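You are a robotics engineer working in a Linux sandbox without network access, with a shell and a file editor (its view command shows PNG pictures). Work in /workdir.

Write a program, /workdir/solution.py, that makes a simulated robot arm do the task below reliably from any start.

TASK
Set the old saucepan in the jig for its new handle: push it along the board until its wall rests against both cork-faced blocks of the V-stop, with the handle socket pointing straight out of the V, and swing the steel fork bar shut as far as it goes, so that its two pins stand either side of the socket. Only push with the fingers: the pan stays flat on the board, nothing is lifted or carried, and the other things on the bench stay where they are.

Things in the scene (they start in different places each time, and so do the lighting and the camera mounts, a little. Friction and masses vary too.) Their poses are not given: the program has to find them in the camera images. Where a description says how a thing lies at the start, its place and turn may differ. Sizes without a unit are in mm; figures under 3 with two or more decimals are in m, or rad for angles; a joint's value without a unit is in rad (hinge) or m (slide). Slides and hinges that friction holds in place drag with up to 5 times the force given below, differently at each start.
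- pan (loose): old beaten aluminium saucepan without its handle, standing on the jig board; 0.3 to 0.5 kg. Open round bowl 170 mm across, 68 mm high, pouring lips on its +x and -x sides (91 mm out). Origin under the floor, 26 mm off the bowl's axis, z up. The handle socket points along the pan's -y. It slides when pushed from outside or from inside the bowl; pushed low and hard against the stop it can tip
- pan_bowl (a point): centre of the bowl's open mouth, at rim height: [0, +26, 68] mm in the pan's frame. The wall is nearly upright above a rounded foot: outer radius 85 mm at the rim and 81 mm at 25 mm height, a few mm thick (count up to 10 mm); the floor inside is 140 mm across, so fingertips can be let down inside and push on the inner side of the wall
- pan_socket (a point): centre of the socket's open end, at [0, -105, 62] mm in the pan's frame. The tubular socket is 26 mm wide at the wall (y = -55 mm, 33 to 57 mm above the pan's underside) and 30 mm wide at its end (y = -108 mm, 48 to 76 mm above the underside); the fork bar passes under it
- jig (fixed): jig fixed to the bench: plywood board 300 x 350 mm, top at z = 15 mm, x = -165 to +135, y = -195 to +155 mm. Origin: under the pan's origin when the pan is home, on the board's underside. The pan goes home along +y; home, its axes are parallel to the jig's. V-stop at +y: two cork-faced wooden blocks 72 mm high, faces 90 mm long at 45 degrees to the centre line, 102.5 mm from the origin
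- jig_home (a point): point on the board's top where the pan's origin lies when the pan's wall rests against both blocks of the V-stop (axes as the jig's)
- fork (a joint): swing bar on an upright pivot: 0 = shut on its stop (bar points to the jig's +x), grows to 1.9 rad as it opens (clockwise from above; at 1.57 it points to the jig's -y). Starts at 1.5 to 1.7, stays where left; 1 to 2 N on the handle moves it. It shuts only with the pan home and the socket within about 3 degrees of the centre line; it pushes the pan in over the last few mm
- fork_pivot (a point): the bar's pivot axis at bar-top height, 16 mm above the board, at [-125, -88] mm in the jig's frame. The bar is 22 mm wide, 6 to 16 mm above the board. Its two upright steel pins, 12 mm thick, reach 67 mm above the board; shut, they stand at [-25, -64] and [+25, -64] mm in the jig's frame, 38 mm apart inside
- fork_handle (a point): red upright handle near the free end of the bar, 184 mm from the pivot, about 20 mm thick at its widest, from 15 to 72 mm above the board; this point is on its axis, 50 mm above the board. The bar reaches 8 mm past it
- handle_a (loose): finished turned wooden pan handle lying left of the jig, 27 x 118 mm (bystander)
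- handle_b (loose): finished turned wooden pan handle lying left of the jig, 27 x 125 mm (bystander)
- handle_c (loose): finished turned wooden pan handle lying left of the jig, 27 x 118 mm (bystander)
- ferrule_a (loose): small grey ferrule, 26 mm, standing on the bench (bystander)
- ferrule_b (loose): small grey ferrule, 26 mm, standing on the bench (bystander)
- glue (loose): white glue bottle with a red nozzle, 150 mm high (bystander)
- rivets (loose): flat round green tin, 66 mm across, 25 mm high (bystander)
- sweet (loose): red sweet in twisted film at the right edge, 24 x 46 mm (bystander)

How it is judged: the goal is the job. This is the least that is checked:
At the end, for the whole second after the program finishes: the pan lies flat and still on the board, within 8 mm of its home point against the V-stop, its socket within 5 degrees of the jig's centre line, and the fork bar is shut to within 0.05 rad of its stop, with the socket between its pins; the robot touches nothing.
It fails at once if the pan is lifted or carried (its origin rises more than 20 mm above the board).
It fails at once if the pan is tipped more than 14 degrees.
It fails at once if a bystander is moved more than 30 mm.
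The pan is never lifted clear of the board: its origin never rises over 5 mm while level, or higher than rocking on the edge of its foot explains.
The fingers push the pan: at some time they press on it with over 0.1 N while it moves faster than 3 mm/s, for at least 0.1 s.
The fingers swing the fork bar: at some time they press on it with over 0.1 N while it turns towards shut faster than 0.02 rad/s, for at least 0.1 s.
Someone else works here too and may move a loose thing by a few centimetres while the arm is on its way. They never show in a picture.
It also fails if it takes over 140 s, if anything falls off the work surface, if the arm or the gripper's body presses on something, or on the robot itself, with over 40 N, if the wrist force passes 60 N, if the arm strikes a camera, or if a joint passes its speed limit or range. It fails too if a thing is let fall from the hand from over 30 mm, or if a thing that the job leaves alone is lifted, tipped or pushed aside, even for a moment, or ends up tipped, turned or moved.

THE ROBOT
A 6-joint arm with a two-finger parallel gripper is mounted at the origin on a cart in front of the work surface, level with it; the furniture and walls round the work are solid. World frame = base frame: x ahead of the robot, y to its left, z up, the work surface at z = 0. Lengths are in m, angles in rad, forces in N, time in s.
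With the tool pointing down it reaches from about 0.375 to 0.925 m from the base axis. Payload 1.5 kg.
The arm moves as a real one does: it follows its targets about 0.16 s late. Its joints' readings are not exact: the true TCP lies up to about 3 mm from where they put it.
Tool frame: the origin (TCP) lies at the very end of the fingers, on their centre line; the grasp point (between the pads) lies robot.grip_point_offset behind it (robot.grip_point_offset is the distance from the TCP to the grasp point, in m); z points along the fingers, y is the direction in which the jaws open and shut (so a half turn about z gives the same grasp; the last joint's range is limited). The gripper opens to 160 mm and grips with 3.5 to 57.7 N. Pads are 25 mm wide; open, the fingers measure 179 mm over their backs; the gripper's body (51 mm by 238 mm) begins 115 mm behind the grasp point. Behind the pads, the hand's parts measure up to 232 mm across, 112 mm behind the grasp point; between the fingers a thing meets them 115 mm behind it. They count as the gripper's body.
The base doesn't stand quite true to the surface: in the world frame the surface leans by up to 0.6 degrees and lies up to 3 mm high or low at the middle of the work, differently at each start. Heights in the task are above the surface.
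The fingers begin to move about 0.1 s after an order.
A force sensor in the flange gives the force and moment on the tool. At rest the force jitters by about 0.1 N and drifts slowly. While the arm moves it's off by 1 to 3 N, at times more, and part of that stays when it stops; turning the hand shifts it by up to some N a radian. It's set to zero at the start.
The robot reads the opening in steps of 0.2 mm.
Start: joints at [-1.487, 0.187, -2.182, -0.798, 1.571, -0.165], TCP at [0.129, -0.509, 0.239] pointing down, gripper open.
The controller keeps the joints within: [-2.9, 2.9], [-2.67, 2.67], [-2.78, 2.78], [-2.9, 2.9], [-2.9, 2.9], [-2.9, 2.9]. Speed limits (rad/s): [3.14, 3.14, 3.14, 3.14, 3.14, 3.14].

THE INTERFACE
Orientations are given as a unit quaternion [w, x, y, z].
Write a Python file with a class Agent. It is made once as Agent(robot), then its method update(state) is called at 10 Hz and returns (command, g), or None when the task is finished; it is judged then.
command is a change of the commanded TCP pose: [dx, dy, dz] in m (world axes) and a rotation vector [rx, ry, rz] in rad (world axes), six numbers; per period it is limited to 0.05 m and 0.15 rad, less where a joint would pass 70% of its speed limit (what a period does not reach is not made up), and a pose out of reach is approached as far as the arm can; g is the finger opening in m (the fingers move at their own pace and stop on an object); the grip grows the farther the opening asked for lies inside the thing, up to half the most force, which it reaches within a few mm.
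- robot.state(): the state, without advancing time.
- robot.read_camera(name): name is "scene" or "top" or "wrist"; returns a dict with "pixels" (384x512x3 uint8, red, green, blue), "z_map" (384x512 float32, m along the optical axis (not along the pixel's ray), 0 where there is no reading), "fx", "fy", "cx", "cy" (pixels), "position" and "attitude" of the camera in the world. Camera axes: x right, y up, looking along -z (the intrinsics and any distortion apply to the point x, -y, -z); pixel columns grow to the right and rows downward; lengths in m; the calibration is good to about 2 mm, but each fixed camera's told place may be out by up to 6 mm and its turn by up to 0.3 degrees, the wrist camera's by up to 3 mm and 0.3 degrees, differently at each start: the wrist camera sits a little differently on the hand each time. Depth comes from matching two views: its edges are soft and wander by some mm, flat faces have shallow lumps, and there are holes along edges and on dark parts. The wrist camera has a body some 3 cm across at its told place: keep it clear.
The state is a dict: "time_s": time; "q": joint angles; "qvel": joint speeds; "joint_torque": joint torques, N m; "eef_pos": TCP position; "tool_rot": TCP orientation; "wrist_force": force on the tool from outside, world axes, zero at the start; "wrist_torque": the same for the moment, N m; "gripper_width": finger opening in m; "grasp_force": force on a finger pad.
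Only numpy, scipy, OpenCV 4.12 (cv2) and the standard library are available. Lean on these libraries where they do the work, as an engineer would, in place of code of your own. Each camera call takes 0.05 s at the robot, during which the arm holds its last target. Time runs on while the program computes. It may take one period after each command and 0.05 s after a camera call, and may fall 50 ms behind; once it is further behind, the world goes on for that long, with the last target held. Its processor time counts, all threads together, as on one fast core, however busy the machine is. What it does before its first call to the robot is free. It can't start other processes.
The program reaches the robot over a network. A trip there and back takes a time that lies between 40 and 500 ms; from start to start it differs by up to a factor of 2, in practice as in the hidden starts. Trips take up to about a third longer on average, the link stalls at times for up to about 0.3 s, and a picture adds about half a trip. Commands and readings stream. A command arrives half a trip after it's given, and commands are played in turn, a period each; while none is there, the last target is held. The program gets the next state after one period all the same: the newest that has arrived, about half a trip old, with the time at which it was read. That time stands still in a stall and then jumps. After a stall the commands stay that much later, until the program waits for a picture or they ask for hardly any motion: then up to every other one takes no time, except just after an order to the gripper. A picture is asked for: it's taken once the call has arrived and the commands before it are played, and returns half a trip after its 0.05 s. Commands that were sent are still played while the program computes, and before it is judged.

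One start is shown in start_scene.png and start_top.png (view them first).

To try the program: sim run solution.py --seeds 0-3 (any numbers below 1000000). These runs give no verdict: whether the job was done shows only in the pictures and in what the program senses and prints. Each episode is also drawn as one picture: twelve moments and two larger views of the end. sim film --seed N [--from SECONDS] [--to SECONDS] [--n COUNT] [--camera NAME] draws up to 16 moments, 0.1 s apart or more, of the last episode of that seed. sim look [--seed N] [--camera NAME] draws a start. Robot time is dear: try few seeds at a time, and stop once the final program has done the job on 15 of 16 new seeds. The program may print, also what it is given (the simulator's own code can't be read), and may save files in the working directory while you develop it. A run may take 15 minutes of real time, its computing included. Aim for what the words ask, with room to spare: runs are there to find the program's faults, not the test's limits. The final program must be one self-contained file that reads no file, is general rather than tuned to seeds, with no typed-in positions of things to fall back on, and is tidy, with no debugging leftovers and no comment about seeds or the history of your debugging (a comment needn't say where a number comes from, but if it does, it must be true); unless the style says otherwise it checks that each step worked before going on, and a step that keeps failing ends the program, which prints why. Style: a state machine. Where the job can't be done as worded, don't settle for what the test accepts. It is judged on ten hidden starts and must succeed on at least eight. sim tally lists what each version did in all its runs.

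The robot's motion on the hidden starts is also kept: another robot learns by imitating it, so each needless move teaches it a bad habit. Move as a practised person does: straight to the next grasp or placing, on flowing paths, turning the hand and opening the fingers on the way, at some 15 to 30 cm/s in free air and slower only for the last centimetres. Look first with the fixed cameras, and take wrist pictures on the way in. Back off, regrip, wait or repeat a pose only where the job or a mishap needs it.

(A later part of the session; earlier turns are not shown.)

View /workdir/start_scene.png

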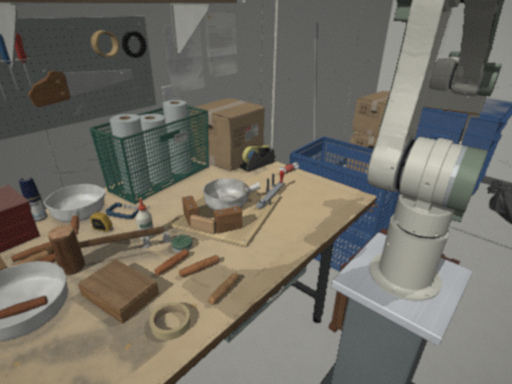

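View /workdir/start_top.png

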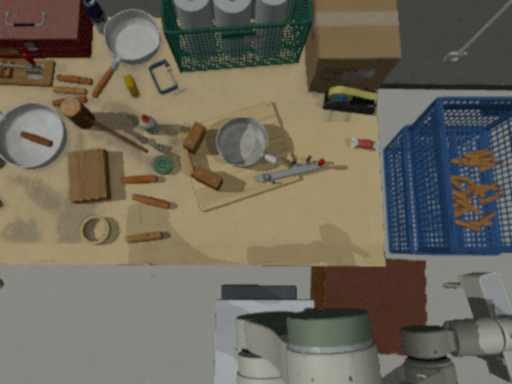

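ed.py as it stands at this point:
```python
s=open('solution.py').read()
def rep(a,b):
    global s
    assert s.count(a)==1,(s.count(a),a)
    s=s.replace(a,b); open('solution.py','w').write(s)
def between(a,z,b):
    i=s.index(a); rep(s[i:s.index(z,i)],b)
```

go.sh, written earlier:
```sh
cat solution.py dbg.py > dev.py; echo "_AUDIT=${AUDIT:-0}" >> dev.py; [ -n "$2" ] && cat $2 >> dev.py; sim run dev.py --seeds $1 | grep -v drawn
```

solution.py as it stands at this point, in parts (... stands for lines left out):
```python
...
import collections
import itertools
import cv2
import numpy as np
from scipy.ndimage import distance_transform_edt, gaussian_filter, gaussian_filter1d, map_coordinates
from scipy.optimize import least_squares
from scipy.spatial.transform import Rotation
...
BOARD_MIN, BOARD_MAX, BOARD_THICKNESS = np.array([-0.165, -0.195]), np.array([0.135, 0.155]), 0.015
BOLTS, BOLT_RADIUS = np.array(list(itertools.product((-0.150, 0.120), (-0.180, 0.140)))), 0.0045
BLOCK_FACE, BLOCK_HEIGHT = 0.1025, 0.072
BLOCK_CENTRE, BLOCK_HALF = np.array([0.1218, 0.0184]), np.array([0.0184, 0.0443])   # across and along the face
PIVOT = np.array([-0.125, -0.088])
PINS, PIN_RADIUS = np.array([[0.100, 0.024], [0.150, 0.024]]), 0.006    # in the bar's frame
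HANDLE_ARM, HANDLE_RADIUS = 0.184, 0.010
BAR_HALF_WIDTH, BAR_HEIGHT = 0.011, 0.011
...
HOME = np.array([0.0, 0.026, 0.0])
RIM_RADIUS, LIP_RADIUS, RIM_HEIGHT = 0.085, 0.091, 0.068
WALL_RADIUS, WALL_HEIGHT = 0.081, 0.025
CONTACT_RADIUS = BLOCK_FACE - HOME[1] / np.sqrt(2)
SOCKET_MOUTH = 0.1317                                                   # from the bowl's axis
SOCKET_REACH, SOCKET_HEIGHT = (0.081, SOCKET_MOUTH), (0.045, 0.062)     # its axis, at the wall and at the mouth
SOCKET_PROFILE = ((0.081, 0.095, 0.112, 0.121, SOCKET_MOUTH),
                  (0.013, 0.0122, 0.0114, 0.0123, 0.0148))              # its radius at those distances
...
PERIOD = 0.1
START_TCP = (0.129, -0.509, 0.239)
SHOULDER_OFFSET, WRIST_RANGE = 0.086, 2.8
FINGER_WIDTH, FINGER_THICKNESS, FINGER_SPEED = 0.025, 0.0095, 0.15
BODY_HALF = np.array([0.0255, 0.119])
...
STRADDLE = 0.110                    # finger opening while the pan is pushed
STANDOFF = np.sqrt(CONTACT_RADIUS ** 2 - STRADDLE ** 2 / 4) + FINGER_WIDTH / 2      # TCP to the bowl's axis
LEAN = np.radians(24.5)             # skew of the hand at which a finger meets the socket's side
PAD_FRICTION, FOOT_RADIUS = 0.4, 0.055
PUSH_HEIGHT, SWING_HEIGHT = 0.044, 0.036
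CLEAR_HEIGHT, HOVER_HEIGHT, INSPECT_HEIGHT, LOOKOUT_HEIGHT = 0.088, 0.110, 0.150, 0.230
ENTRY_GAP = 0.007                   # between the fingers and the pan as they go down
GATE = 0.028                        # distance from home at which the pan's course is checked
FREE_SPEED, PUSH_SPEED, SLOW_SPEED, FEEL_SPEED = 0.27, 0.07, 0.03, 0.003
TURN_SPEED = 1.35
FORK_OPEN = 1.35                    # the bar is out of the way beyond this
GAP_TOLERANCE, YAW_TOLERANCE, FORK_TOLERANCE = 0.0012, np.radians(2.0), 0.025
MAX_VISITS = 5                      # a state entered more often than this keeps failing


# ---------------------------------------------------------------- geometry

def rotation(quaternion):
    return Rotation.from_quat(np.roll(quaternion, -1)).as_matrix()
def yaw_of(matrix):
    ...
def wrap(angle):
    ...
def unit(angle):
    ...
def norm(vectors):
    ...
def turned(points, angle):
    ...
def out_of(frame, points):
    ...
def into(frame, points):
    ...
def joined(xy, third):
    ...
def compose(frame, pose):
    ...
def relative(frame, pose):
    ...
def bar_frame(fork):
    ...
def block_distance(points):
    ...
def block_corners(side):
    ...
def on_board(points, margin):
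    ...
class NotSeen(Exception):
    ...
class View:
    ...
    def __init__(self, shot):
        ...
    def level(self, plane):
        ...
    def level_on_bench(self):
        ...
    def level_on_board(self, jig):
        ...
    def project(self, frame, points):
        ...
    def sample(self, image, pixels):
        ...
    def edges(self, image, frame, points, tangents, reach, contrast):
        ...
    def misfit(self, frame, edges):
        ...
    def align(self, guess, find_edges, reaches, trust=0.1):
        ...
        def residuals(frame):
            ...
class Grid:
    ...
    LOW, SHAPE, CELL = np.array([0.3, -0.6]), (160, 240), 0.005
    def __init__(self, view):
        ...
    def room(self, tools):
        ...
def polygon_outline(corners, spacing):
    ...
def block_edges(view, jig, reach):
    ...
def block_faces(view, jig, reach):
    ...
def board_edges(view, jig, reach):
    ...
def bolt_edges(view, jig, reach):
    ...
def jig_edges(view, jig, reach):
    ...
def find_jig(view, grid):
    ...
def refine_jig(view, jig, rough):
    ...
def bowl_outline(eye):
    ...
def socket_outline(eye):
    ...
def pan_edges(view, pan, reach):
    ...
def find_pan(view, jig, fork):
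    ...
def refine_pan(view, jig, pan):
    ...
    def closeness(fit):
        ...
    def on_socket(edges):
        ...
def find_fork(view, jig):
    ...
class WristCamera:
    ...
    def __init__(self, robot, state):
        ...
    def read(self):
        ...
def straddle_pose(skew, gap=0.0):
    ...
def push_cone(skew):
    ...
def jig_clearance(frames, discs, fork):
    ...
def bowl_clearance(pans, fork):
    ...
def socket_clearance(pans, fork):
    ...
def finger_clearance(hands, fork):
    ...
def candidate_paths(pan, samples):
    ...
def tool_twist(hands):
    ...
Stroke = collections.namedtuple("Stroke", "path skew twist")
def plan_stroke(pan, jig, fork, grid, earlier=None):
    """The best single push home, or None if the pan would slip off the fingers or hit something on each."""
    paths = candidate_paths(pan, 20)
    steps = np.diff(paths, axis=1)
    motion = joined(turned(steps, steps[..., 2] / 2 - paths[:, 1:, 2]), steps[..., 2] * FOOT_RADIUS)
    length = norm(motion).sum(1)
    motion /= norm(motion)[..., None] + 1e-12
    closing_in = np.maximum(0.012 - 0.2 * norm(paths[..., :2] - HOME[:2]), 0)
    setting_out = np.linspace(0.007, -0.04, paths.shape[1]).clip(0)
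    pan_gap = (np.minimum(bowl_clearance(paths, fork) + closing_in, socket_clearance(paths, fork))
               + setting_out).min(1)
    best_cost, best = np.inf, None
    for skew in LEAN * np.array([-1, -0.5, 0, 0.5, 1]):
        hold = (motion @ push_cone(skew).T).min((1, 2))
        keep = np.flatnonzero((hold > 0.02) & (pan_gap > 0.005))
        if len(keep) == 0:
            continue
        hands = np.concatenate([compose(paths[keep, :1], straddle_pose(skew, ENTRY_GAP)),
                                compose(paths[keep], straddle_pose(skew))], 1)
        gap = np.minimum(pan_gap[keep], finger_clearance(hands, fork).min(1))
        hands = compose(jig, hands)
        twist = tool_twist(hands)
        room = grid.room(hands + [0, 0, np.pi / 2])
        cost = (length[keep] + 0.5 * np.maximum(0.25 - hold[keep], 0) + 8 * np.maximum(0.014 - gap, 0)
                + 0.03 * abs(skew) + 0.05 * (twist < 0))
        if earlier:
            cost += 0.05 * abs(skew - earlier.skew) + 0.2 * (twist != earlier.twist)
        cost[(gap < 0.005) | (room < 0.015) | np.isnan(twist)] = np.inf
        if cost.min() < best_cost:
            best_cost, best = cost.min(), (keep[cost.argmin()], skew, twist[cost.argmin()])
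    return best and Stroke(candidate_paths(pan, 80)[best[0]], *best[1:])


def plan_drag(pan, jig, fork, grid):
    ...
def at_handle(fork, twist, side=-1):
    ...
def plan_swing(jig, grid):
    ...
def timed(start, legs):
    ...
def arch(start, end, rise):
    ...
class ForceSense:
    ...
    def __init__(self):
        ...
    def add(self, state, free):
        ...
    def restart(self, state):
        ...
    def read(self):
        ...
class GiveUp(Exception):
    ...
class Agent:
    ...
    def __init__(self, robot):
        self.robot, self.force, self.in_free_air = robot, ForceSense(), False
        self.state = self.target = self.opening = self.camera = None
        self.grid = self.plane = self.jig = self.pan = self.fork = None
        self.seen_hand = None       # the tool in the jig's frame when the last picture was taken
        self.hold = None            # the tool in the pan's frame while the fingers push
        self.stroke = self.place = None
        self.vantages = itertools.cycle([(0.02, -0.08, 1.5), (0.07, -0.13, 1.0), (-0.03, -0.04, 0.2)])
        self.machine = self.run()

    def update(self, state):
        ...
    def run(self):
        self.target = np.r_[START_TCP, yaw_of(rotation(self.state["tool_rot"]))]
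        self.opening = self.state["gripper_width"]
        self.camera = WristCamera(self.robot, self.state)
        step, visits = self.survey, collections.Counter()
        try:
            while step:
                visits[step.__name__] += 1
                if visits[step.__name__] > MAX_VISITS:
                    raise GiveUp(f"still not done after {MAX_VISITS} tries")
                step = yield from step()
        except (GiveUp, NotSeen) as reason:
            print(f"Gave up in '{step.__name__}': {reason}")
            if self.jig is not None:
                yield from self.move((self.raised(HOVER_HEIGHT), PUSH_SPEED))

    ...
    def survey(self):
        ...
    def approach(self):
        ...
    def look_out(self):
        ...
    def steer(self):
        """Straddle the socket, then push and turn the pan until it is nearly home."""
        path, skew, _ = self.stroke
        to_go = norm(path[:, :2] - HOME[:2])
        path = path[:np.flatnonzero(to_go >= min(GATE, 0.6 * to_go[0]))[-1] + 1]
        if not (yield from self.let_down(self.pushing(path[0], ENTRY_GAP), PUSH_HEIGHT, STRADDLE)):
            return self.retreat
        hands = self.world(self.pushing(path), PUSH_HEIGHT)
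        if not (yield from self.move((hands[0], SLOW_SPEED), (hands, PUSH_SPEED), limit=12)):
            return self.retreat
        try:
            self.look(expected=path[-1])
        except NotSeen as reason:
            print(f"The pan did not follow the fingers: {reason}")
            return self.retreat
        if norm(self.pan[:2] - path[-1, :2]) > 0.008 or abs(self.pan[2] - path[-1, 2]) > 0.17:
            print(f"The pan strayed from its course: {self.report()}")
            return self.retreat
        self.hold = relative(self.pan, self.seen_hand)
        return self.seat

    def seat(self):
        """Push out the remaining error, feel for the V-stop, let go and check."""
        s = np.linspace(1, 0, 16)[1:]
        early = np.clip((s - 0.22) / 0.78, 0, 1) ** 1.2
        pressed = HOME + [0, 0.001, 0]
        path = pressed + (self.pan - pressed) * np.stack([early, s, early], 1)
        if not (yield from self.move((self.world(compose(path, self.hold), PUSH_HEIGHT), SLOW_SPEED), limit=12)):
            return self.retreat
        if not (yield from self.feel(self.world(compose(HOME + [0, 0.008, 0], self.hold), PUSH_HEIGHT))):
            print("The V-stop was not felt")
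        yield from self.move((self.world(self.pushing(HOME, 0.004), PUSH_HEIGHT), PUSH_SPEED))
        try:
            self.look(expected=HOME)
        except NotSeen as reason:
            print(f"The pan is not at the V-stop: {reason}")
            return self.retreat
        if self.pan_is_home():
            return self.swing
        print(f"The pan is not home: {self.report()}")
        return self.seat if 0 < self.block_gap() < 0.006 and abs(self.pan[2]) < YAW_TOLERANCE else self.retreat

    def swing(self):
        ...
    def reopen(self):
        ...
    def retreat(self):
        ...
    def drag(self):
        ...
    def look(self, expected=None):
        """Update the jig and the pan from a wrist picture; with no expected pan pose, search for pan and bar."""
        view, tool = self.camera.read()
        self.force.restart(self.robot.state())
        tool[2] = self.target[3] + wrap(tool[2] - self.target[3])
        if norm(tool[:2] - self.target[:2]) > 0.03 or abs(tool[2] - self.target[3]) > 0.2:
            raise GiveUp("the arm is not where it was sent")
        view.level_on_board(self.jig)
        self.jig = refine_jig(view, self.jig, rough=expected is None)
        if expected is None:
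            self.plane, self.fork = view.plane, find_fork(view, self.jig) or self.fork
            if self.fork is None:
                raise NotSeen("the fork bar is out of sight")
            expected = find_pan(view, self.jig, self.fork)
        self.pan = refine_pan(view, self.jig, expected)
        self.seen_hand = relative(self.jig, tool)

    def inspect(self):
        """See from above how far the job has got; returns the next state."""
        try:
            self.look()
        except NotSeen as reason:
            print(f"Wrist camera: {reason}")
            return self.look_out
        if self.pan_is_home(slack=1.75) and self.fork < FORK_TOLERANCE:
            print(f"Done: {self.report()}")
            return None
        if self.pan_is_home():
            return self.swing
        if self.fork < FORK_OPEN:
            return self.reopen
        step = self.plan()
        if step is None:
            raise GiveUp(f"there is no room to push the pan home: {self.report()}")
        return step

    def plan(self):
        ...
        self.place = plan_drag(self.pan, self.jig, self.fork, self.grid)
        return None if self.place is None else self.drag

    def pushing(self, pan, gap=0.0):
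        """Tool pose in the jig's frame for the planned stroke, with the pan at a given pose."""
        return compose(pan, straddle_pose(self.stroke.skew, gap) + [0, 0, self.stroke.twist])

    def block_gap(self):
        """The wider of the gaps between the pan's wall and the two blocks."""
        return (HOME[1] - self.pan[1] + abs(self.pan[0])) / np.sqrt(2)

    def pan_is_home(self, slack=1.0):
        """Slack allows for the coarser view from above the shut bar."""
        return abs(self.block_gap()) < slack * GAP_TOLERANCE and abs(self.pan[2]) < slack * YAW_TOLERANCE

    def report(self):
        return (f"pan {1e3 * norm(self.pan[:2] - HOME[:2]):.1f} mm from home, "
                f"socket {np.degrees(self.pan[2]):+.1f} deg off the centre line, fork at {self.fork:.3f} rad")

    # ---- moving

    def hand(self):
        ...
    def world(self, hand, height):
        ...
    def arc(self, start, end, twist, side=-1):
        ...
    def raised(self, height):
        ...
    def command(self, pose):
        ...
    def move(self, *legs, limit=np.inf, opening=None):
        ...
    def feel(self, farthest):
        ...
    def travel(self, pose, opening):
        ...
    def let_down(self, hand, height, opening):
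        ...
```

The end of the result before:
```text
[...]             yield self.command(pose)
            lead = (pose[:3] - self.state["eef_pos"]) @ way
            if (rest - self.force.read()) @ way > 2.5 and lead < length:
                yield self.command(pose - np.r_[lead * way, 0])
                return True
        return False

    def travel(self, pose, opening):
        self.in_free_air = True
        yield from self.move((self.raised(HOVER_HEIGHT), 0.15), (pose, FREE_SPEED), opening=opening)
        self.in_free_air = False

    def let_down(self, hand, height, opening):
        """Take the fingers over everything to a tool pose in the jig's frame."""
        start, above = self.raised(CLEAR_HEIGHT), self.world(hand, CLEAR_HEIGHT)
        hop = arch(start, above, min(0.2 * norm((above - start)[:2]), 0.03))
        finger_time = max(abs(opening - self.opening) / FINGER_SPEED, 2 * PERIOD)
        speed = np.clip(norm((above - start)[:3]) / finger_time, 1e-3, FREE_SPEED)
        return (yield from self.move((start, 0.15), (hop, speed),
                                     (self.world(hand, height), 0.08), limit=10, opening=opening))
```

```bash
cd /workdir; python3 - <<'E'
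from ed import *
rep('''        if not (yield from self.feel(self.world(compose(HOME + [0, 0.008, 0], self.hold), PUSH_HEIGHT))):
            print("The V-stop was not felt")
''','''        felt = yield from self.feel(self.world(compose(HOME + [0, 0.008, 0], self.hold), PUSH_HEIGHT))
''')
between('''        if self.pan_is_home():
            return self.swing
        print(f"The pan is not home''','    def swing','''        if felt and self.pan_is_home():
            return self.swing
        print(f"The pan is not home: {self.report()}" if felt else "The V-stop was not felt")
        self.misses += 1
        if self.misses > 2 or norm(self.pan[:2] - HOME[:2]) > 0.006 or abs(self.pan[2]) > HOME_TOLERANCE[2]:
            return self.retreat
        self.hold[0] -= 1.5 * self.pan[0]       # it caught on one block: aim towards the other
        return self.seat

''')
rep('self.hold = relative(self.pan, self.seen_hand)','self.hold, self.misses = relative(self.pan, self.seen_hand), 0')
rep('        self.stroke = self.place = None\n','        self.misses = 0             # presses of this stroke that left the pan short of home\n        self.stroke = self.place = None\n')
between('    def block_gap','    def report','''    def pan_is_home(self, slack=1.0):
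        """Slack allows for the coarser view from above the shut bar."""
        return np.all(np.abs(self.pan - HOME) < slack * HOME_TOLERANCE)

''')
between('GAP_TOLERANCE, YAW','MAX_VISITS =','HOME_TOLERANCE, FORK_TOLERANCE = np.array([0.0009, 0.002, np.radians(2.0)]), 0.025\n')
rep('path, skew, _ = self.stroke','path = self.stroke.path')
rep('''            self.plane, self.fork = view.plane, find_fork(view, self.jig) or self.fork
            if self.fork is None:
''','''            self.plane, fork = view.plane, find_fork(view, self.jig)
            if fork is not None:
                self.fork = fork
            elif self.fork is None:
''')
rep('''    paths = candidate_paths(pan, 20)
''','''    if norm(pan[:2] - HOME[:2]) < 0.02:
        return None
    paths = candidate_paths(pan, 20)
''')
rep("or None if the pan would slip off the fingers or hit something on each.","or None if there is no run-up or the pan would slip or hit something on each.")
rep('except (GiveUp, NotSeen) as','except GiveUp as')
E
sh go.sh 1 inj.py; sed -n '1,/^class ForceSense/p' solution.py
```

```text
unused Agent
seed 1: ran (26.28 s, 0.3 s of it while the program computed)
  peaks (forces smoothed over 0.04 s; joint_speed as a share of its limit): {'wrist_N': 13.01, 'joint_speed': 0.38}
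  printed:
    id 54234
     plan [ -5. -63.   6.] steer [ 0. 90.]
    4.6 look [628.8 109.2  28. ] [ -8.  -58.1   5.4] 1.614
     plan [ -8.  -58.1   5.4] steer [ 0. 90.]
    8.0 look [629.4 108.7  28.1] [-3.8 -2.7  1.3] 1.614
    10.7 feel True 2.2
    11.1 look [629.4 109.5  28. ] [ 1.7 24.1  0.4] 1.614
    The pan is not home: pan 2.5 mm from home, socket +0.4 deg off the centre line, fork at 1.614 rad
    13.3 feel True 1.1
    13.6 look [629.4 109.7  28. ] [ 0.5 25.5  1.2] 1.614
    22.6 feel True 1.3
    23.9 look [629.2 109.6  28. ] [ 0.4 25.8  1.5] -0.005
    Done: pan 0.4 mm from home, socket +1.5 deg off the centre line, fork at -0.005 rad
1 run
"""Push a saucepan home into a V-stop jig and swing the fork bar shut.

The open hand straddles the handle socket and pushes on the pan's wall with both
fingers, which steers its place and its turn at once; for a large turn one finger
also leans on the side of the socket. The fingers never close on anything.

Plane poses are (x, y, yaw). A pan pose is that of the bowl's axis in the jig's
frame. Heights of parts are above the board. Units are m, rad, N and s.
"""
import collections
import itertools

import cv2
import numpy as np
from scipy.ndimage import distance_transform_edt, gaussian_filter, gaussian_filter1d, map_coordinates
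from scipy.optimize import least_squares
from scipy.spatial.transform import Rotation

# Jig
BOARD_MIN, BOARD_MAX, BOARD_THICKNESS = np.array([-0.165, -0.195]), np.array([0.135, 0.155]), 0.015
BOLTS, BOLT_RADIUS = np.array(list(itertools.product((-0.150, 0.120), (-0.180, 0.140)))), 0.0045
BLOCK_FACE, BLOCK_HEIGHT = 0.1025, 0.072
BLOCK_CENTRE, BLOCK_HALF = np.array([0.1218, 0.0184]), np.array([0.0184, 0.0443])   # across and along the face
PIVOT = np.array([-0.125, -0.088])
PINS, PIN_RADIUS = np.array([[0.100, 0.024], [0.150, 0.024]]), 0.006    # in the bar's frame
HANDLE_ARM, HANDLE_RADIUS = 0.184, 0.010
BAR_HALF_WIDTH, BAR_HEIGHT = 0.011, 0.011

# Pan
HOME = np.array([0.0, 0.026, 0.0])
RIM_RADIUS, LIP_RADIUS, RIM_HEIGHT = 0.085, 0.091, 0.068
WALL_RADIUS, WALL_HEIGHT = 0.081, 0.025
CONTACT_RADIUS = BLOCK_FACE - HOME[1] / np.sqrt(2)
SOCKET_MOUTH = 0.1317                                                   # from the bowl's axis
SOCKET_REACH, SOCKET_HEIGHT = (0.081, SOCKET_MOUTH), (0.045, 0.062)     # its axis, at the wall and at the mouth
SOCKET_PROFILE = ((0.081, 0.095, 0.112, 0.121, SOCKET_MOUTH),
                  (0.013, 0.0122, 0.0114, 0.0123, 0.0148))              # its radius at those distances

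# Robot
PERIOD = 0.1
START_TCP = (0.129, -0.509, 0.239)
SHOULDER_OFFSET, WRIST_RANGE = 0.086, 2.8
FINGER_WIDTH, FINGER_THICKNESS, FINGER_SPEED = 0.025, 0.0095, 0.15
BODY_HALF = np.array([0.0255, 0.119])

# Pushing
STRADDLE = 0.110                    # finger opening while the pan is pushed
STANDOFF = np.sqrt(CONTACT_RADIUS ** 2 - STRADDLE ** 2 / 4) + FINGER_WIDTH / 2      # TCP to the bowl's axis
LEAN = np.radians(24.5)             # skew of the hand at which a finger meets the socket's side
PAD_FRICTION, FOOT_RADIUS = 0.4, 0.055
PUSH_HEIGHT, SWING_HEIGHT = 0.044, 0.036
CLEAR_HEIGHT, HOVER_HEIGHT, INSPECT_HEIGHT, LOOKOUT_HEIGHT = 0.088, 0.110, 0.150, 0.230
ENTRY_GAP = 0.007                   # between the fingers and the pan as they go down
GATE = 0.028                        # distance from home at which the pan's course is checked
FREE_SPEED, PUSH_SPEED, SLOW_SPEED, FEEL_SPEED = 0.27, 0.07, 0.03, 0.003
TURN_SPEED = 1.35
FORK_OPEN = 1.35                    # the bar is out of the way beyond this
HOME_TOLERANCE, FORK_TOLERANCE = np.array([0.0009, 0.002, np.radians(2.0)]), 0.025
MAX_VISITS = 5                      # a state entered more often than this keeps failing


# ---------------------------------------------------------------- geometry

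def rotation(quaternion):
    return Rotation.from_quat(np.roll(quaternion, -1)).as_matrix()


def yaw_of(matrix):
    return np.arctan2(matrix[1, 0], matrix[0, 0])


def wrap(angle):
    return (angle + np.pi) % (2 * np.pi) - np.pi


def unit(angle):
    return np.stack([np.cos(angle), np.sin(angle)], -1)


def norm(vectors):
    return np.sqrt(np.einsum("...i,...i", vectors, vectors))


def turned(points, angle):
    points, c, s = np.asarray(points), np.cos(angle), np.sin(angle)
    return np.stack([c * points[..., 0] - s * points[..., 1], s * points[..., 0] + c * points[..., 1]], -1)


def out_of(frame, points):
    """Points given in a frame, expressed in its parent."""
    return frame[..., :2] + turned(points, frame[..., 2])


def into(frame, points):
    return turned(points[..., :2] - frame[..., :2], -frame[..., 2])


def joined(xy, third):
    """Plane points with a height or a yaw appended."""
    return np.concatenate([xy, np.broadcast_to(third, xy.shape[:-1])[..., None]], -1)


def compose(frame, pose):
    return joined(out_of(frame, pose), frame[..., 2] + pose[..., 2])


def relative(frame, pose):
    return joined(into(frame, pose), pose[..., 2] - frame[..., 2])


def bar_frame(fork):
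    return joined(np.broadcast_to(PIVOT, np.shape(fork) + (2,)), -np.asarray(fork))


def block_distance(points):
    """Distance from points of the jig's plane to the nearer block; negative inside it."""
    x, y = np.abs(points[..., 0]), points[..., 1]
    across = np.abs((y + x) / np.sqrt(2) - BLOCK_CENTRE[0]) - BLOCK_HALF[0]
    along = np.abs((y - x) / np.sqrt(2) - BLOCK_CENTRE[1]) - BLOCK_HALF[1]
    return np.hypot(np.maximum(across, 0), np.maximum(along, 0)) + np.minimum(np.maximum(across, along), 0)


def block_corners(side):
    across, along = (BLOCK_CENTRE + BLOCK_HALF * [[-1, -1], [-1, 1], [1, 1], [1, -1]]).T
    xy = np.stack([side * (across - along), across + along], -1) / np.sqrt(2)
    return np.vstack([joined(xy, 0.0), joined(xy, BLOCK_HEIGHT)])


def on_board(points, margin):
    return np.all((points > BOARD_MIN + margin) & (points < BOARD_MAX - margin), -1)


# -------------------------------------------------------------- perception

class NotSeen(Exception):
    """A picture does not show what was looked for."""


class View:
    """One picture. Once levelled, its points are world x, y and height above the board."""

    def __init__(self, shot):
        self.origin, self.axes = np.array(shot["position"]), rotation(shot["attitude"]) * [1, -1, -1]
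        self.focal, self.centre = np.array([shot["fx"], shot["fy"]]), np.array([shot["cx"], shot["cy"]])
        depth = np.where(shot["z_map"] > 0, shot["z_map"], np.nan)
        pixels = np.dstack(np.indices(depth.shape)[::-1])
        self.cloud = (joined((pixels - self.centre) / self.focal, 1.0) * depth[..., None]) @ self.axes.T + self.origin
        red, green, blue = cv2.split(shot["pixels"].astype(np.float32) + 1)
        self.greyness, self.brownness = np.minimum(blue / red, 1.2), 1 - green / red
        self.plane = self.height = self.hidden = None
        self.metal = self.greyness > np.median(self.greyness[np.abs(self.cloud[..., 2]) < 0.012]) + 0.15

    def level(self, plane):
        self.plane = np.asarray(plane)
        self.height = self.cloud[..., 2] - self.cloud[..., :2] @ self.plane[:2] - self.plane[2]
        self.hidden = cv2.dilate(np.float32(self.height > BLOCK_HEIGHT + 0.015), np.ones((5, 5)))

    def level_on_bench(self):
        """Scale a far camera's depth so that the bench lies at z = 0."""
        x, z = self.cloud[..., 0], self.cloud[..., 2]
        bench = np.median(z[(x > Grid.LOW[0]) & (np.abs(z) < 0.03)])
        self.cloud = self.origin + (self.cloud - self.origin) * self.origin[2] / (self.origin[2] - bench)
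        self.level([0.0, 0.0, BOARD_THICKNESS])

    def level_on_board(self, jig):
        """Fit the board's top together with the bench round it, leaving out the pan's floor and other metal."""
        points = self.cloud[::4, ::4][~self.metal[::4, ::4]]
        local = into(jig, points)
        board, bench = on_board(local, 0.015), on_board(local, -0.15) & ~on_board(local, -0.02)
        points = np.vstack([points[board], points[bench] + [0, 0, BOARD_THICKNESS]])
        points = points[np.abs(points[:, 2] - BOARD_THICKNESS) < 0.012]
        if len(points) < 200:
            raise NotSeen("the board is out of sight")
        terms, z = joined(points[:, :2], 1.0), points[:, 2]
        error = z - np.median(z)
        for band in (0.004, 0.002, 0.0015, 0.001, 0.001):
            near = np.abs(error) < band
            plane = np.linalg.lstsq(terms[near], z[near], rcond=None)[0]
            error = z - terms @ plane
        self.level(plane)

    def project(self, frame, points):
        """Pixels of (x, y, height) points given in a frame that lies on the board."""
        xy = out_of(frame, points)
        world = joined(xy, joined(xy, 1.0) @ self.plane) + points[..., 2:] * np.r_[-self.plane[:2], 1]
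        local = (world - self.origin) @ self.axes
        return local[..., :2] / local[..., 2:] * self.focal + self.centre

    def sample(self, image, pixels):
        """Values of an image; NaN outside the picture and where the hand is in the way."""
        where = [pixels[..., 1], pixels[..., 0]]
        values = map_coordinates(image, where, order=1, cval=np.nan)
        return np.where(map_coordinates(self.hidden, where, order=0) > 0, np.nan, values)

    def edges(self, image, frame, points, tangents, reach, contrast):
        """Search across an outline, which runs anticlockwise from above, for where the image falls outwards.

        Each row of the result holds a model point, the pixel found and the outline's normal there.
        """
        pixels = self.project(frame, points)
        normals = turned(self.project(frame, points + 1e-3 * tangents) - pixels, np.pi / 2)
        normals /= norm(normals)[:, None]
        steps = np.arange(-reach - 1.5, reach + 1.6, 0.5)
        profile = self.sample(image, pixels[:, None] + steps[:, None] * normals[:, None])
        fall = -gaussian_filter1d(profile, 1.4, axis=1, order=1, mode="nearest", truncate=3) * 2
        rows, peak = np.arange(len(points)), np.nan_to_num(fall[:, 1:-1]).argmax(1) + 1
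        before, top, after = (fall[rows, peak + k] for k in (-1, 0, 1))
        found = (top > contrast) & (top > before) & (top > after)
        offset = steps[peak] + 0.25 * (after - before) / np.where(found, 2 * top - before - after, 1)
        return np.hstack([points, pixels + offset[:, None] * normals, normals])[found]

    def misfit(self, frame, edges):
        return np.sum((self.project(frame, edges[:, :3]) - edges[:, 3:5]) * edges[:, 5:], 1)

    def align(self, guess, find_edges, reaches, trust=0.1):
        """Move a frame until its outline lies on the picture's edges; also returns the edges that fit.

        Trust is how strongly the frame is held to the guess, in pixels of misfit per mm.
        """
        def residuals(frame):
            misfit, scale = self.misfit(frame, edges), reach / 5
            return np.r_[np.copysign(scale, misfit) * np.sqrt(np.log1p((misfit / scale) ** 2)),
                         trust * (frame - guess) * [1000, 1000, 250]]

        best = guess
        for reach in reaches:
            edges = find_edges(self, best, reach)
            best = least_squares(residuals, best, x_scale=[1, 1, 10], max_nfev=10, ftol=1e-4).x
        return best, edges[np.abs(self.misfit(best, edges)) < 2]


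class Grid:
    """Height map of the bench within the arm's reach."""
    LOW, SHAPE, CELL = np.array([0.3, -0.6]), (160, 240), 0.005

    def __init__(self, view):
        points = view.cloud[np.isfinite(view.height)]
        cells = np.rint((points[:, :2] - self.LOW) / self.CELL).astype(int)
        inside = np.all((cells >= 0) & (cells < self.SHAPE), 1)
        self.z = np.zeros(self.SHAPE, np.float32)
        np.maximum.at(self.z, tuple(cells[inside].T), np.float32(points[inside, 2]))
        self.free = distance_transform_edt(cv2.medianBlur(self.z, 3) < 0.17) * self.CELL

    def room(self, tools):
        """Least gap along a world path of tool poses between the gripper's body and things tall enough to meet it."""
        outline = BODY_HALF * list(itertools.product((-1, 1), (-1, 0, 1)))
        cells = np.moveaxis((out_of(tools[..., None, :], outline) - self.LOW) / self.CELL, -1, 0)
        return map_coordinates(self.free, cells, order=0, mode="nearest").min((-1, -2))


def polygon_outline(corners, spacing):
    """Points and tangents along a closed polygon's sides."""
    points, tangents = [], []
    for a, b in zip(corners, np.roll(corners, -1, 0)):
        side = np.linspace(a, b, int(norm(b - a) / spacing) + 2)[1:-1]
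        points.append(side)
        tangents.append(np.broadcast_to((b - a) / norm(b - a), side.shape))
    return np.vstack(points), np.vstack(tangents)


def block_edges(view, jig, reach):
    """The blocks' top edges where they stand against the wood; shadows make their lower edges unreliable."""
    found, brownness = [], np.where(view.metal & (view.brownness < 0.1), np.nan, view.brownness)
    for side in (-1, 1):
        corners = block_corners(side)
        hull = cv2.convexHull(np.float32(view.project(jig, corners)), clockwise=True, returnPoints=False)
        points, tangents = polygon_outline(corners[hull.ravel()], 0.002)
        top = points[:, 2] == BLOCK_HEIGHT
        found.append(view.edges(brownness, jig, points[top], tangents[top], reach, 0.05))
    return np.vstack(found)


def block_faces(view, jig, reach):
    """Depth points on the blocks' upright faces that are turned to the camera, in the form of edges."""
    usable = ((view.height > 0.015) & (view.height < 0.058) & ~(view.metal & (view.brownness < 0.1)))[::3, ::3]
    seen, height = into(jig, view.cloud[::3, ::3][usable]), view.height[::3, ::3][usable]
    seen += height[:, None] * turned(view.plane[:2], -jig[2])
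    distance = block_distance(seen)
    outward = np.stack([block_distance(seen + step) - distance for step in 1e-5 * np.eye(2)], -1) / 1e-5
    facing = np.sum((into(jig, view.origin) - seen) * outward, 1) > 0.2 * view.origin[2]
    keep = np.flatnonzero(facing & (np.abs(distance) < 1e-3 * reach) & (seen[:, 1] < 0.1))
    keep = keep[::len(keep) // 80 + 1]
    points = joined(seen - distance[:, None] * outward, height)[keep]
    normals = view.project(jig, points + joined(1e-3 * outward[keep], 0.0)) - view.project(jig, points)
    return np.hstack([points, view.project(jig, joined(seen, height)[keep]), normals / norm(normals)[:, None]])


def board_edges(view, jig, reach):
    """The board's edges, from depth, which shows them slightly inset."""
    (x0, y0), (x1, y1) = BOARD_MIN + 0.001, BOARD_MAX - 0.001
    corners = np.array([[x0, y0, 0], [x1, y0, 0], [x1, y1, 0], [x0, y1, 0]])
    low = np.where((view.height < 0.004) & (view.height > -0.025), view.height, np.nan)
    return view.edges(low, jig, *polygon_outline(corners, 0.006), reach, 0.0012)
< truncated lines 312-338 >
...     best = (score.max(), np.r_[grid.LOW + np.array(cell) * 2 * grid.CELL, yaw])
    if best[0] < 0.35:
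        raise NotSeen("no V-stop on the bench")
    return view.align(best[1], jig_edges, (5, 3, 2))[0]


def refine_jig(view, jig, rough):
    jig, edges = view.align(jig, jig_edges, (22, 8, 3)) if rough else view.align(jig, jig_edges, (8, 3), trust=2.0)
    if len(edges) < 30:
        raise NotSeen("too little of the jig is in sight")
    return jig


def bowl_outline(eye):
    """The bowl's silhouette: its rim, or the foot of its wall where the eye sees the wall from outside."""
    angle = np.radians(np.arange(-76, 257, 2))
    rim = RIM_RADIUS + (LIP_RADIUS - RIM_RADIUS) * np.exp(-(np.arcsin(np.sin(angle)) / 0.2) ** 2)
    offset = unit(angle) @ eye[:2]
    wall = (WALL_RADIUS - offset) / (eye[2] - WALL_HEIGHT) > (rim - offset) / (eye[2] - RIM_HEIGHT)
    points = np.where(wall[:, None], joined(unit(angle) * WALL_RADIUS, WALL_HEIGHT),
                      joined(unit(angle) * rim[:, None], RIM_HEIGHT))
    flange = wall & (np.sin(angle) < -0.92)
    return points[~flange], joined(unit(angle + np.pi / 2), 0.0)[~flange]


def socket_outline(eye):
    """The socket's silhouette: its two sides and the far lip of its mouth."""
    out = np.r_[np.linspace(0.096, 0.126, 16), SOCKET_MOUTH]
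    axis = np.stack([0 * out, -out, np.interp(out, SOCKET_REACH, SOCKET_HEIGHT)], -1)
    along = (axis[-1] - axis[0]) / norm(axis[-1] - axis[0])
    across = np.cross(along, eye - axis)
    across *= (np.interp(out, *SOCKET_PROFILE) / norm(across))[:, None]
    lip = np.cross(along, across[-1]) * np.sign((eye - axis[-1]) @ along)
    cos, sin = unit(np.linspace(0.5, np.pi - 0.5, 12)).T[..., None]
    points = [(axis + across)[:-1], (axis - across)[:-1], axis[-1] + cos * across[-1] + sin * lip]
    sides = np.broadcast_to(along, points[0].shape)
    return np.vstack(points), np.vstack([sides, -sides, cos * lip - sin * across[-1]])


def pan_edges(view, pan, reach):
    eye = np.r_[into(pan, view.origin), view.origin[2] - BOARD_THICKNESS]
    return np.vstack([view.edges(view.greyness, pan, *outline(eye), reach, 0.025)
                      for outline in (bowl_outline, socket_outline)])


def find_pan(view, jig, fork):
    """Rough pan pose from depth alone: a ring at rim height with a stub standing out of it."""
    points = into(jig, view.cloud[(view.height > 0.036) & (view.height < 0.08) & (view.hidden == 0)])
    posts = out_of(bar_frame(fork), np.vstack([PINS, [HANDLE_ARM, 0]]))
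    points = points[on_board(points, -0.09) & (points[:, 1] < 0.115) & (block_distance(points) > 0.008)
                    & (norm(points[:, None] - posts).min(1) > 0.018)]
    cell, bins = 0.002, np.arange(-150, 151)
    filled = cv2.dilate(np.float32(np.histogram2d(*points.T, bins=[bins * cell] * 2)[0] > 0), np.ones((3, 3)))
    radius = np.hypot(*np.mgrid[-48:49, -48:49]) * cell
    votes = cv2.filter2D(filled, -1, np.exp(-((radius - RIM_RADIUS + 0.003) / 0.004) ** 2))
    centre = (bins[list(np.unravel_index(votes.argmax(), votes.shape))] + 0.5) * cell
    spokes = points - centre
    spokes = spokes[(norm(spokes) > LIP_RADIUS + 0.012) & (norm(spokes) < SOCKET_REACH[1])]
    if votes.max() < 100 or len(spokes) < 10:
        raise NotSeen("no pan on the board")
    bearing = np.arctan2(spokes[:, 0], -spokes[:, 1])
    trials = np.radians(np.arange(-180, 180))
    return np.r_[centre, trials[np.exp(-(wrap(bearing - trials[:, None]) / 0.12) ** 2).sum(1).argmax()]]


def refine_pan(view, jig, pan):
    """The pan's pose from its silhouette. A partly seen socket can trap the fit, so nearby turns are tried too."""
    def closeness(fit):
        return np.exp(-view.misfit(*fit) ** 2).sum()

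    def on_socket(edges):
        return np.sum(edges[:, 1] < -LIP_RADIUS)

    pan, edges = view.align(compose(jig, pan), pan_edges, (10, 5, 3))
    if on_socket(edges) < 32:
        others = [view.align(pan + [0, 0, turn], pan_edges, (6, 3)) for turn in (-0.1, -0.05, 0.05, 0.1)]
        pan, edges = max([(pan, edges)] + others, key=closeness)
    if on_socket(edges) < 14 or len(edges) - on_socket(edges) < 15:
        raise NotSeen("too little of the pan is in sight")
    return np.r_[into(jig, pan), wrap(pan[2] - jig[2])]


def find_fork(view, jig):
    """The bar's opening angle, or None: where a grey strip stands out, refined on the red handle if it shows."""
    trials = np.arange(-0.15, 2.0, 0.005)
    across = BAR_HALF_WIDTH * np.array([-1.7, -1.45, -1.2, -0.9, -0.6, 0, 0.6, 0.9, 1.2, 1.45, 1.7])
    weights = np.where(np.abs(across) < BAR_HALF_WIDTH, 1 / 5, -1 / 6)
    strip = joined(np.dstack(np.meshgrid(np.linspace(0.025, 0.18, 32), across, indexing="ij")), BAR_HEIGHT)
    pixels = view.project(compose(jig, bar_frame(trials))[:, None, None], strip)
    low = np.where(view.height > 0.035, np.nan, gaussian_filter(view.greyness, 1))
    score = np.nansum(view.sample(low, pixels) @ weights, 1)
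    if score.max() < 1.0:
        return None
    near = trials[score.argmax()] + np.arange(-0.13, 0.13, 0.002)
    redness = view.sample(view.brownness, view.project(compose(jig, bar_frame(near)), np.array([HANDLE_ARM, 0, 0.055])))
    on_handle = redness > 0.6
    return near[on_handle].mean() if np.isfinite(redness).all() and on_handle.sum() > 25 else near.mean()


class WristCamera:
    """The wrist camera. Its seat and its depth scale are corrected by how it sees the resting arm's open fingers."""

    def __init__(self, robot, state):
        self.robot, self.depth_scale, self.error = robot, 1.0, np.zeros(3)
        view, tool, opening = View(robot.read_camera("wrist")), rotation(state["tool_rot"]), state["gripper_width"]
        self.place, self.axes = (view.origin - state["eef_pos"]) @ tool, tool.T @ view.axes
        x, y, z = ((view.cloud.reshape(-1, 3) - state["eef_pos"]) @ tool).T
        fingers = (z > -0.06) & (z < -0.015) & (np.abs(x) < 0.02) & (np.abs(np.abs(y) - opening / 2) < 0.012)
        pads = [y[fingers & (np.abs(x) < 0.006) & (side * y > 0)] for side in (-1, 1)]
        if min(map(len, pads)) > 40:
            left, right = map(np.median, pads)
            self.depth_scale = np.clip(opening / (right - left), 0.98, 1.02)
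            front = np.array([np.percentile(x[fingers], 97), (left + right) / 2])
            self.error[:2] = [FINGER_WIDTH / 2, 0] - self.place[:2] - (front - self.place[:2]) * self.depth_scale

    def read(self):
        """A view, and the tool's plane pose in the world at the moment it was taken."""
        shot = self.robot.read_camera("wrist")
        tool = rotation(shot["attitude"]) * [1, -1, -1] @ self.axes.T
        tcp = shot["position"] - tool @ self.place
        shot = {**shot, "position": shot["position"] + tool @ self.error, "z_map": shot["z_map"] * self.depth_scale}
        return View(shot), np.r_[tcp[:2], yaw_of(tool)]


# ---------------------------------------------------------------- planning

def straddle_pose(skew, gap=0.0):
    """The hand in the pan's frame, its y towards the bowl's axis and a gap short of touching."""
    skew = np.clip(skew, gap / 0.1 - LEAN, LEAN - gap / 0.1)
    return np.r_[turned([0, -STANDOFF - 1.3 * gap], skew), skew]


def push_cone(skew):
    """Inward face normals of the cone of pan motions (x, y, FOOT_RADIUS * yaw) that the fingers can push."""
    hand = straddle_pose(skew)
    corners = out_of(hand, np.array([[-STRADDLE, FINGER_WIDTH], [STRADDLE, FINGER_WIDTH]]) / 2)
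    contacts = [(corner, -corner / CONTACT_RADIUS) for corner in corners]
    if abs(skew) == LEAN:
        side = np.sign(skew)
        contacts.append((out_of(hand, -np.array([side * STRADDLE, FINGER_WIDTH]) / 2), [side, 0]))
    rays = np.array([[fx, fy, (x * fy - y * fx) / FOOT_RADIUS] for (x, y), normal in contacts
                     for fx, fy in turned(normal, np.arctan([-PAD_FRICTION, PAD_FRICTION]))])
    faces = np.array([np.cross(a, b) for a, b in itertools.permutations(rays, 2)])
    faces /= norm(faces)[:, None]
    return faces[np.all(faces @ rays.T > -1e-9, 1)]


def jig_clearance(frames, discs, fork):
    """Least gap between discs (x, y, radius) carried by each frame and the jig's upright parts."""
    centres = out_of(frames[..., None, :], discs)
    gap = block_distance(centres)
    posts = out_of(bar_frame(fork), np.vstack([PINS, [HANDLE_ARM, 0]]))
    for post, radius in zip(posts, (PIN_RADIUS, PIN_RADIUS, HANDLE_RADIUS)):
        gap = np.minimum(gap, norm(centres - post) - radius)
    return (gap - discs[:, 2]).min(-1)


def bowl_clearance(pans, fork):
    """Least gap between the bowl and the blocks or the bar; small too if its foot nears the board's edge."""
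    discs = np.array([[0, 0, CONTACT_RADIUS], [0.06, 0, 0.031], [-0.06, 0, 0.031]])
    along, across = np.moveaxis(into(bar_frame(fork), pans), -1, 0)
    to_bar = np.hypot(along - np.clip(along, -0.03, HANDLE_ARM), across) - BAR_HALF_WIDTH - 0.081
    to_edge = np.minimum(pans[..., :2] - BOARD_MIN, BOARD_MAX - pans[..., :2]).min(-1) - 0.04
    return np.minimum(jig_clearance(pans, discs, fork), np.minimum(to_bar, to_edge))


def socket_clearance(pans, fork):
    return jig_clearance(pans, np.array([[0, -0.100, 0.014], [0, -0.122, 0.018]]), fork)


def finger_clearance(hands, fork):
    middle = (STRADDLE + FINGER_THICKNESS) / 2
    return jig_clearance(hands, np.array([[-middle, 0, 0.012], [middle, 0, 0.012]]), fork)


def candidate_paths(pan, samples):
    """Curves that take the pan home, differing in their bulge and in how early the turn is done."""
    s = np.linspace(0, 1, samples)[:, None] ** 1.4
    start, distance = pan[:2], norm(pan[:2] - HOME[:2])
    turns = [pan[2]] if abs(pan[2]) < 2.2 else [pan[2], pan[2] - np.copysign(2 * np.pi, pan[2])]
    paths = []
    for x, y, slant in itertools.product((-0.6, -0.25, 0, 0.3), (-1.0, -0.4, 0, 0.3), (0, 0.2)):
        first, second = start + distance * np.array([x, y]), HOME[:2] + [slant * start[0], -0.35 * distance]
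        xy = (1 - s) ** 3 * start + 3 * s * (1 - s) * ((1 - s) * first + s * second) + s ** 3 * HOME[:2]
        paths += [np.hstack([xy, turn * np.maximum(1 - s / done, 0) ** 1.3])
                  for turn in turns for done in (0.2, 0.4, 0.7)]
    return np.array(paths)


def tool_twist(hands):
    """Yaw from a world hand path to the tool's x axis, camera leading if the last joint's range allows it."""
    base = np.arctan2(hands[..., 1], hands[..., 0]) - np.arcsin(SHOULDER_OFFSET / norm(hands[..., :2]))
    leading, trailing = (np.abs(base - hands[..., 2] - twist).max(-1) < WRIST_RANGE
                         for twist in (np.pi / 2, -np.pi / 2))
    return np.where(leading, np.pi / 2, np.where(trailing, -np.pi / 2, np.nan))


Stroke = collections.namedtuple("Stroke", "path skew twist")


def plan_stroke(pan, jig, fork, grid, earlier=None):
    """The best single push home, or None if there is no run-up or the pan would slip or hit something on each."""
    if norm(pan[:2] - HOME[:2]) < 0.02:
        return None
    paths = candidate_paths(pan, 20)
    steps = np.diff(paths, axis=1)
    motion = joined(turned(steps, steps[..., 2] / 2 - paths[:, 1:, 2]), steps[..., 2] * FOOT_RADIUS)
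    length = norm(motion).sum(1)
    motion /= norm(motion)[..., None] + 1e-12
    closing_in = np.maximum(0.012 - 0.2 * norm(paths[..., :2] - HOME[:2]), 0)
    setting_out = np.linspace(0.007, -0.04, paths.shape[1]).clip(0)
    pan_gap = (np.minimum(bowl_clearance(paths, fork) + closing_in, socket_clearance(paths, fork))
               + setting_out).min(1)
    best_cost, best = np.inf, None
    for skew in LEAN * np.array([-1, -0.5, 0, 0.5, 1]):
        hold = (motion @ push_cone(skew).T).min((1, 2))
        keep = np.flatnonzero((hold > 0.02) & (pan_gap > 0.005))
        if len(keep) == 0:
            continue
        hands = np.concatenate([compose(paths[keep, :1], straddle_pose(skew, ENTRY_GAP)),
                                compose(paths[keep], straddle_pose(skew))], 1)
        gap = np.minimum(pan_gap[keep], finger_clearance(hands, fork).min(1))
        hands = compose(jig, hands)
        twist = tool_twist(hands)
        room = grid.room(hands + [0, 0, np.pi / 2])
        cost = (length[keep] + 0.5 * np.maximum(0.25 - hold[keep], 0) + 8 * np.maximum(0.014 - gap, 0)
                + 0.03 * abs(skew) + 0.05 * (twist < 0))
        if earlier:
            cost += 0.05 * abs(skew - earlier.skew) + 0.2 * (twist != earlier.twist)
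        cost[(gap < 0.005) | (room < 0.015) | np.isnan(twist)] = np.inf
        if cost.min() < best_cost:
            best_cost, best = cost.min(), (keep[cost.argmin()], skew, twist[cost.argmin()])
    return best and Stroke(candidate_paths(pan, 80)[best[0]], *best[1:])


def plan_drag(pan, jig, fork, grid):
    """A near place to which the pan can be drawn straight and from which one push takes it home, or None."""
    places = np.array([[x, y, pan[2]] for x in (-0.015, 0.01, 0.04) for y in (-0.035, -0.065, -0.095)])
    for place in sorted(places, key=lambda p: norm(p - pan)):
        way = np.linspace(pan, place, 12)
        gap = np.minimum(bowl_clearance(way, fork), socket_clearance(way, fork))
        if (norm(place - pan) > 0.015 and gap.min() > min(gap[0], 0.004) - 0.001 and gap[-1] > 0.01
                and plan_stroke(place, jig, fork, grid)):
            return place
    return None


def at_handle(fork, twist, side=-1):
    """Pose of the closed fingers against the red handle: on side -1 they shut the bar, on side 1 they open it."""
    reach = HANDLE_RADIUS + (FINGER_WIDTH / 2 if twist else FINGER_THICKNESS)
    return compose(bar_frame(fork), np.array([HANDLE_ARM, side * reach, twist]))


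def plan_swing(jig, grid):
    """The tool's yaw on the bar: the fingers push with their edges, or with a back if that leaves more room."""
    edges, back = (grid.room(compose(jig, at_handle(np.linspace(-0.2, 1.8, 40), twist))) for twist in (np.pi / 2, 0))
    return np.pi / 2 if edges >= min(back, 0.03) else 0.0


# ------------------------------------------------------------------ motion

def timed(start, legs):
    """One pose (x, y, z, yaw) per period along legs of (poses, speed), with eased ends and corners."""
    poses = np.vstack([start] + [leg for leg, _ in legs])
    speeds = np.concatenate([np.full(len(np.atleast_2d(leg)), speed) for leg, speed in legs])
    steps = np.diff(poses, axis=0)
    times = np.r_[0, np.cumsum(np.maximum(norm(steps * [1, 1, 1, 0.05]) / speeds,
                                          np.abs(steps[:, 3]) / TURN_SPEED))]
    ticks = np.arange(-3 * PERIOD, times[-1] + 4 * PERIOD, PERIOD)
    window = np.array([1, 2, 2, 1]) / 6
    return np.stack([np.convolve(np.interp(ticks, times, column), window, "valid")[1:] for column in poses.T], 1)


def arch(start, end, rise):
    """A rounded hop between two poses that leaves upwards and arrives downwards."""
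    s = np.linspace(0, 1, 24)[:, None]
    return start + (end - start) * s * s * (3 - 2 * s) + 4 * s * (1 - s) * [0, 0, rise, 0]


class ForceSense:
```

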